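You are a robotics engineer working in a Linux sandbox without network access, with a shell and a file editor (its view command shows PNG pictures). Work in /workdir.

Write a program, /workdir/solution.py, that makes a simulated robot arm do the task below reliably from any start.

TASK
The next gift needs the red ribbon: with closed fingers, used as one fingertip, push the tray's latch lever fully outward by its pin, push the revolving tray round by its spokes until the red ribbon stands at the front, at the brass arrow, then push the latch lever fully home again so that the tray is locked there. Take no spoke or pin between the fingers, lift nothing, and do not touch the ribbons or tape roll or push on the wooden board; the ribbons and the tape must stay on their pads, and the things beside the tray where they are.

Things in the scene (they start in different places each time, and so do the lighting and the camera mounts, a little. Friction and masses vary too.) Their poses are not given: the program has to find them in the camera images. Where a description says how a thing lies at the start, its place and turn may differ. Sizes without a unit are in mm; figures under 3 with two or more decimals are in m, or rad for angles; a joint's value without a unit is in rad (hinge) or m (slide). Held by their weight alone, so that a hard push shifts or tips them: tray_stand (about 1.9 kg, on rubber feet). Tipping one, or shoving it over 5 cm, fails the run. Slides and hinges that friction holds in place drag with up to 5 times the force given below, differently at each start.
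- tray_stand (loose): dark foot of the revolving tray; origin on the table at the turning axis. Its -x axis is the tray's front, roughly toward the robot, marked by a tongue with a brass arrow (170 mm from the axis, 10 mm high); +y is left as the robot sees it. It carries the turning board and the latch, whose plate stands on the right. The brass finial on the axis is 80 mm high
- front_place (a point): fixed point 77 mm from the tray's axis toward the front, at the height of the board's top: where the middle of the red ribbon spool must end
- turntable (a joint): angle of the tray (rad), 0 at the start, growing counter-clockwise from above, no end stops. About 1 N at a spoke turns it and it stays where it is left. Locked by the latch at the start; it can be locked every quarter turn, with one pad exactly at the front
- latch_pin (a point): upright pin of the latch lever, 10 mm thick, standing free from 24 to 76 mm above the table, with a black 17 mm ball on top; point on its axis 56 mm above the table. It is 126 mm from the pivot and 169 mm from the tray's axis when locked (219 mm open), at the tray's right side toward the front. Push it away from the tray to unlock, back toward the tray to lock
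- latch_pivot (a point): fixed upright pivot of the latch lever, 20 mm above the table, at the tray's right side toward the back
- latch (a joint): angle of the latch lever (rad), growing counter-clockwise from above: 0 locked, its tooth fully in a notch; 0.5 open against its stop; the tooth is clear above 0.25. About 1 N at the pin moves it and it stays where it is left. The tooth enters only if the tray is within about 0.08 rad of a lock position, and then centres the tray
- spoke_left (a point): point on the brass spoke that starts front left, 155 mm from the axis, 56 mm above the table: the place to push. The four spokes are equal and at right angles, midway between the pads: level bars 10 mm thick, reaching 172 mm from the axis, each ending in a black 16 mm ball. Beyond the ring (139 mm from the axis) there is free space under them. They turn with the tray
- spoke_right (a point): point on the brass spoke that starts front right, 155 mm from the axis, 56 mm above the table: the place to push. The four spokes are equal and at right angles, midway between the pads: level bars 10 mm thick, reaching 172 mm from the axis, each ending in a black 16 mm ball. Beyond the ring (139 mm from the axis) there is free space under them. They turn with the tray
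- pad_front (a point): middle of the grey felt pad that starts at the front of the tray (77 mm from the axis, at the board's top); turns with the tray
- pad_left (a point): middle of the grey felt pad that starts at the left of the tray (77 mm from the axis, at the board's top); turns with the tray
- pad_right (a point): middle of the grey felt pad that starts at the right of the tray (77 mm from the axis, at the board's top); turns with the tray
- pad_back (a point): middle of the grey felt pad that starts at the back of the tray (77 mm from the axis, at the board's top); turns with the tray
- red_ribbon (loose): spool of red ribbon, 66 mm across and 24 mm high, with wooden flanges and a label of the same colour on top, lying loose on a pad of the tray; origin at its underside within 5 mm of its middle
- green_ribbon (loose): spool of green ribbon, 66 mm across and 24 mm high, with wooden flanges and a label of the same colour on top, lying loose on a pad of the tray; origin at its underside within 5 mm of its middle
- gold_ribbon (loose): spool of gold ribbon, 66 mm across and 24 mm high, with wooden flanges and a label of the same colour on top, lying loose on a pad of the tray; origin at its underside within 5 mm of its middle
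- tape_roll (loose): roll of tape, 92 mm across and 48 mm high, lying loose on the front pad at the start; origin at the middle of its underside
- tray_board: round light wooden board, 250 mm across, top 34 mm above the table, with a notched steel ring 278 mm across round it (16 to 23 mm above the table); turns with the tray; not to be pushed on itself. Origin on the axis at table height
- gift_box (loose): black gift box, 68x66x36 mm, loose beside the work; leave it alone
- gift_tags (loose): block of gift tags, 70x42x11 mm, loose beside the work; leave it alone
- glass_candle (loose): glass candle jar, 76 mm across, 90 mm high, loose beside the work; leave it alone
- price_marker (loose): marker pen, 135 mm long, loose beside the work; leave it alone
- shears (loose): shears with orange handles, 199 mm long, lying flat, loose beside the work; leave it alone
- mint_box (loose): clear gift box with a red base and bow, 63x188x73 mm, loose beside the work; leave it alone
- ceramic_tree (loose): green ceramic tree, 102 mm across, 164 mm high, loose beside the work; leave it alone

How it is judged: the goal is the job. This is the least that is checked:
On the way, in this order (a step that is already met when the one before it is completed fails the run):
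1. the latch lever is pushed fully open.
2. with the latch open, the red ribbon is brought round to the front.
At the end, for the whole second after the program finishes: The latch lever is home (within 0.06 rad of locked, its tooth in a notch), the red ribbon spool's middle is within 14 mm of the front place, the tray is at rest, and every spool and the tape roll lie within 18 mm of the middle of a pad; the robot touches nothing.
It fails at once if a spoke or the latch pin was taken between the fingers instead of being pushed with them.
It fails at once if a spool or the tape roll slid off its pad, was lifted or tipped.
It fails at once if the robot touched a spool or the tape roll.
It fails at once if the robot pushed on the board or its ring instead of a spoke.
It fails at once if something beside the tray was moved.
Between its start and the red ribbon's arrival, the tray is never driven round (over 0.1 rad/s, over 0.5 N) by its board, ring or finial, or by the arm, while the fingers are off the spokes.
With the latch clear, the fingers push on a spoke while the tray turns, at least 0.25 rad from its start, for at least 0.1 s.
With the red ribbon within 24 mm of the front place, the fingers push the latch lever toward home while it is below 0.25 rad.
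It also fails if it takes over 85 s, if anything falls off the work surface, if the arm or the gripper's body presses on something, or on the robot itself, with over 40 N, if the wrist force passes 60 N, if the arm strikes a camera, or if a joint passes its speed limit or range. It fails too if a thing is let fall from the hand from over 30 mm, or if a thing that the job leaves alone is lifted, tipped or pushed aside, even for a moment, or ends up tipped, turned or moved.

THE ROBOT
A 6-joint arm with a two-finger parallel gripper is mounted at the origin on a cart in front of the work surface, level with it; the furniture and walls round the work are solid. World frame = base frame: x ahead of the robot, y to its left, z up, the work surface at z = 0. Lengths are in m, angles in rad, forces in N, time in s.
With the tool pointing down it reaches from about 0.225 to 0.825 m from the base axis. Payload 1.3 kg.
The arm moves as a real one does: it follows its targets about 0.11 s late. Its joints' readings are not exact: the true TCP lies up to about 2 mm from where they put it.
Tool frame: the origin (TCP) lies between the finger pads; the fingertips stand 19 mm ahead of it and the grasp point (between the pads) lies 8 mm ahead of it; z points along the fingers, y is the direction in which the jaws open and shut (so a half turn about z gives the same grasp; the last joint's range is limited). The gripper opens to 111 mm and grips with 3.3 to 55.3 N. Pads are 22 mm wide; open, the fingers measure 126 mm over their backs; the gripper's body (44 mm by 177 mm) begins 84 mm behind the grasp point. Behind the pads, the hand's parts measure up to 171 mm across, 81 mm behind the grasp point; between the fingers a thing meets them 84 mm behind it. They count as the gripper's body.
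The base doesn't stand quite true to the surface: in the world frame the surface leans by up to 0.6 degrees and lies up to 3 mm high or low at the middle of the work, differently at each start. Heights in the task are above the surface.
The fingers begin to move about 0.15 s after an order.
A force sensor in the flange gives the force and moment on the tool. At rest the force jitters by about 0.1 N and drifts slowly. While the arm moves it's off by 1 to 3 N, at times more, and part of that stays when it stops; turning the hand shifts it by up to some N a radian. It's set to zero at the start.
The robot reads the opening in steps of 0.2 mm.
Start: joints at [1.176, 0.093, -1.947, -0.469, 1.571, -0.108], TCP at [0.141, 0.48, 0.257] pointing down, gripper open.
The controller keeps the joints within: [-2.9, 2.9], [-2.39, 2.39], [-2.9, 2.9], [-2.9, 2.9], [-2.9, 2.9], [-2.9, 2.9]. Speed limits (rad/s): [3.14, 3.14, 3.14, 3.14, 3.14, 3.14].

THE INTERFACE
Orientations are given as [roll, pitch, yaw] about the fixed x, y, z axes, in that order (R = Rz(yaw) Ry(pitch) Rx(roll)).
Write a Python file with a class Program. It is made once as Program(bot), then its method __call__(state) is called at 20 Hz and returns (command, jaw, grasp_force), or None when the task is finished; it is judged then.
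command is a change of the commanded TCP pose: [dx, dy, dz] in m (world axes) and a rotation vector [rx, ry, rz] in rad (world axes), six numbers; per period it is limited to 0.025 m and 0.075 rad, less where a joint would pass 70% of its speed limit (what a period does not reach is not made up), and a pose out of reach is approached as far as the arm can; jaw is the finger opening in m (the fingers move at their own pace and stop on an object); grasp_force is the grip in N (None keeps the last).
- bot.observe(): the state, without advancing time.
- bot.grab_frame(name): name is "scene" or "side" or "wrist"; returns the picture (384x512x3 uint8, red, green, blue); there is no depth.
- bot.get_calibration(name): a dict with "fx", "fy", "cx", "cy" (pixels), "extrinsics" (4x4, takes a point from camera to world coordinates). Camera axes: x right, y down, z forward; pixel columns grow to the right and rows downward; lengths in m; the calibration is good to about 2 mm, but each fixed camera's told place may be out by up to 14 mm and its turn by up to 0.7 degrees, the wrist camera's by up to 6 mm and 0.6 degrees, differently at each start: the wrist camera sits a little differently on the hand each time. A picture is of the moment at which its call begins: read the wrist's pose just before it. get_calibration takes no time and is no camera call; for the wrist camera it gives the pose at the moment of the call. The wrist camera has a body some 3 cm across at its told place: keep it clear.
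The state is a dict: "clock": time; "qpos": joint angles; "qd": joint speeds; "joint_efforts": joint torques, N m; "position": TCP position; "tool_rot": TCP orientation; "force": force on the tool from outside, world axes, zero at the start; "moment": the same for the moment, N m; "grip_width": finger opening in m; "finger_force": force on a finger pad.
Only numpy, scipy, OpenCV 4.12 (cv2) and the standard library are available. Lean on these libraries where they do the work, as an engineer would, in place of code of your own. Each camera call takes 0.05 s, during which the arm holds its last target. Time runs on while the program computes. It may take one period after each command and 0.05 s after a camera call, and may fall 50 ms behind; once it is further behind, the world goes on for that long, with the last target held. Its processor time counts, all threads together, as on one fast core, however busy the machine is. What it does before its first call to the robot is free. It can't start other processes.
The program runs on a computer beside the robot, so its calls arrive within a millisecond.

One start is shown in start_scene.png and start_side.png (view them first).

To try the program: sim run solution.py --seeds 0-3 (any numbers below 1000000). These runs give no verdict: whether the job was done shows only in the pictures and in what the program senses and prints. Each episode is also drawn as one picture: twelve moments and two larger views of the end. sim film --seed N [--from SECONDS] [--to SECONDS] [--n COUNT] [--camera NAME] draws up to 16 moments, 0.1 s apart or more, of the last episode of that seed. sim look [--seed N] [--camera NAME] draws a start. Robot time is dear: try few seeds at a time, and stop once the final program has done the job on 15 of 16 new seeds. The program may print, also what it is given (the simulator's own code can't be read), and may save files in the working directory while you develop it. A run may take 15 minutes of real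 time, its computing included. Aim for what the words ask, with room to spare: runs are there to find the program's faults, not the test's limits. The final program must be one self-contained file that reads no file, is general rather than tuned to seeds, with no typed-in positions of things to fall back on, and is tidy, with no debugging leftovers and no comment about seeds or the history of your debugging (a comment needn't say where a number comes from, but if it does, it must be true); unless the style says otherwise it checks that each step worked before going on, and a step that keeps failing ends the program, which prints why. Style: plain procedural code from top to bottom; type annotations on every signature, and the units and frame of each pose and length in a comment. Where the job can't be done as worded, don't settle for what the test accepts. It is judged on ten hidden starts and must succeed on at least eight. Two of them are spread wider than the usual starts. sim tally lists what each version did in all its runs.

View /workdir/start_scene.png

View /workdir/start_side.png

```bash
cd /workdir; ls -la; sim --help; sim run --help; sim look --help; sim film --help; nproc; python3 -c "import cv2, scipy; print(cv2.__version__, scipy.__version__)"
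```

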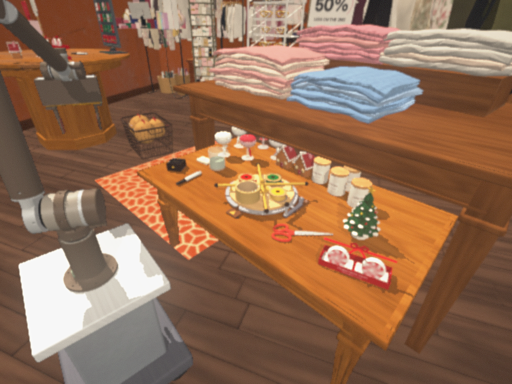

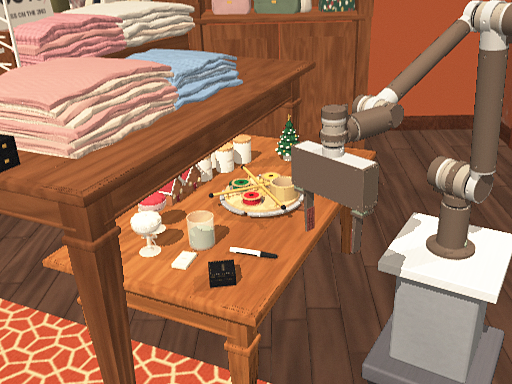

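```text
total 644
drwxr-xr-x  3 agent agent   4096 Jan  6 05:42 .
drwxr-xr-x 23 root  root    4096 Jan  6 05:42 ..
drwxr-xr-x  2 agent agent   4096 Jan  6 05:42 pics
-rw-r--r--  1 agent agent 293814 Jan  1  1970 start_scene.png
-rw-r--r--  1 agent agent 350023 Jan  1  1970 start_side.png
usage: sim [-h] {run,look,film,tally} ...

positional arguments:
  {run,look,film,tally}

options:
  -h, --help            show this help message and exit
usage: sim run [-h] [--seeds SEEDS] [--film] program

positional arguments:
  program

options:
  -h, --help     show this help message and exit
  --seeds SEEDS
  --film
usage: sim look [-h] [--seed SEED] [--camera CAMERA]

options:
  -h, --help       show this help message and exit
  --seed SEED
  --camera CAMERA
usage: sim film [-h] [--seed SEED] [--from START] [--to STOP] [--n N]
                [--camera CAMERA]

options:
  -h, --help       show this help message and exit
  --seed SEED
  --from START
  --to STOP
  --n N
  --camera CAMERA
4
4.12.0 1.16.1
```

```bash
cd /workdir; sim look --seed 0 --camera wrist; sim look --seed 1; ls pics; python3 -c "
import cv2
for n in ['scene','side']:
    im=cv2.imread(f'start_{n}.png'); cv2.imwrite(f'/tmp/{n}.png', cv2.resize(im[120:300,140:380],None,fx=5,fy=5,interpolation=cv2.INTER_CUBIC))
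"; python3 -c "import matplotlib; print(matplotlib.__version__)"
```

View /tmp/scene.png

View /tmp/side.png

```text
picture: /workdir/pics/look_1.png
picture: /workdir/pics/look_2.png
look_1.png
look_2.png
Traceback (most recent call last):
  File "<string>", line 1, in <module>
    import matplotlib; print(matplotlib.__version__)
    ^^^^^^^^^^^^^^^^^
ModuleNotFoundError: No module named 'matplotlib'
```

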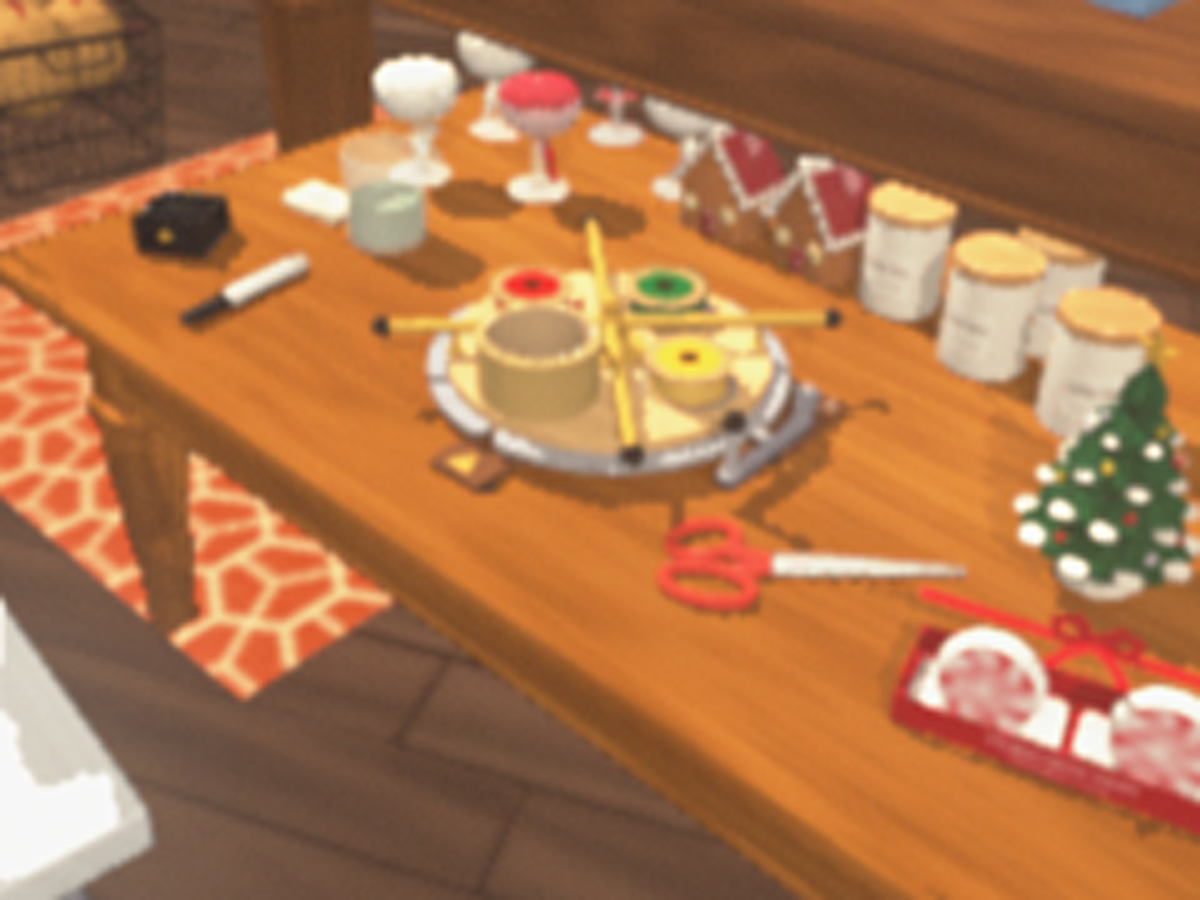

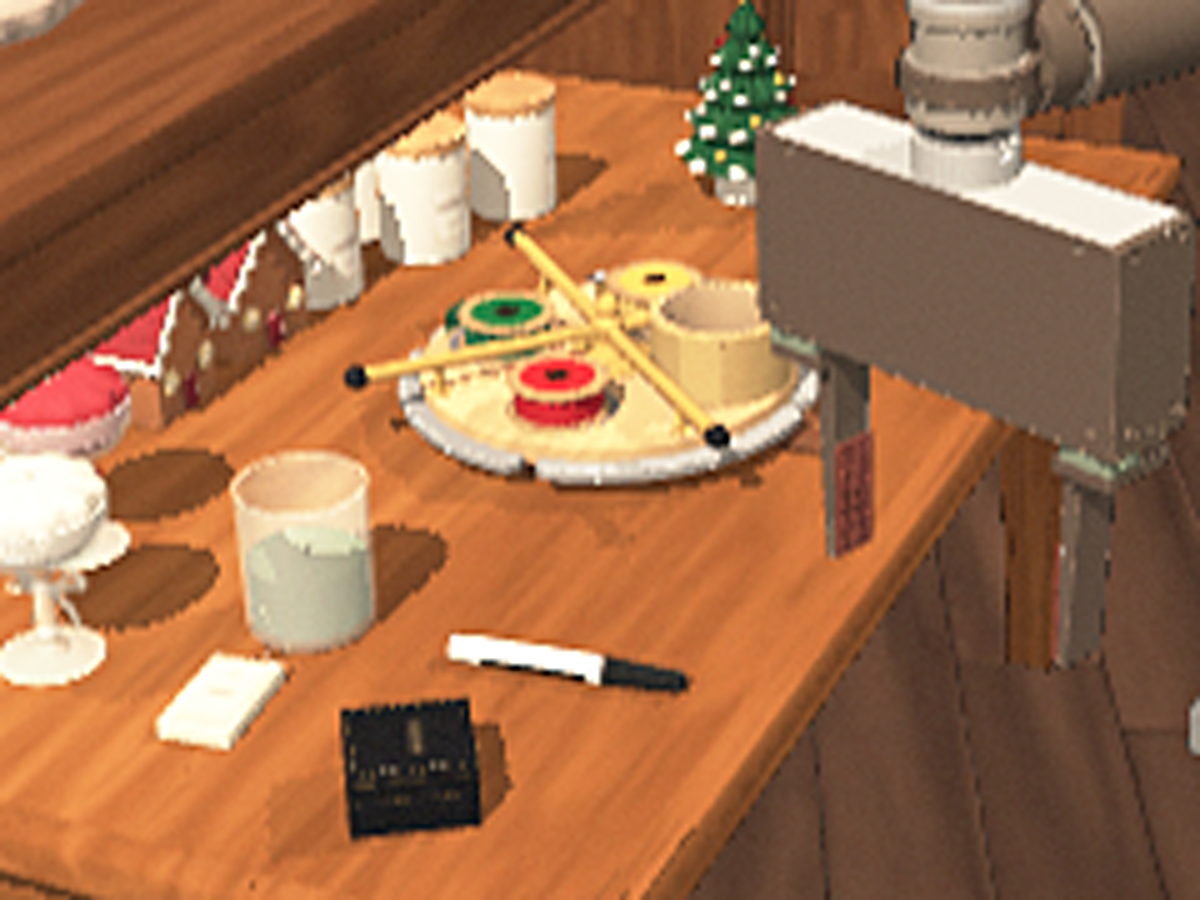

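View /workdir/pics/look_1.png

View /workdir/pics/look_2.png

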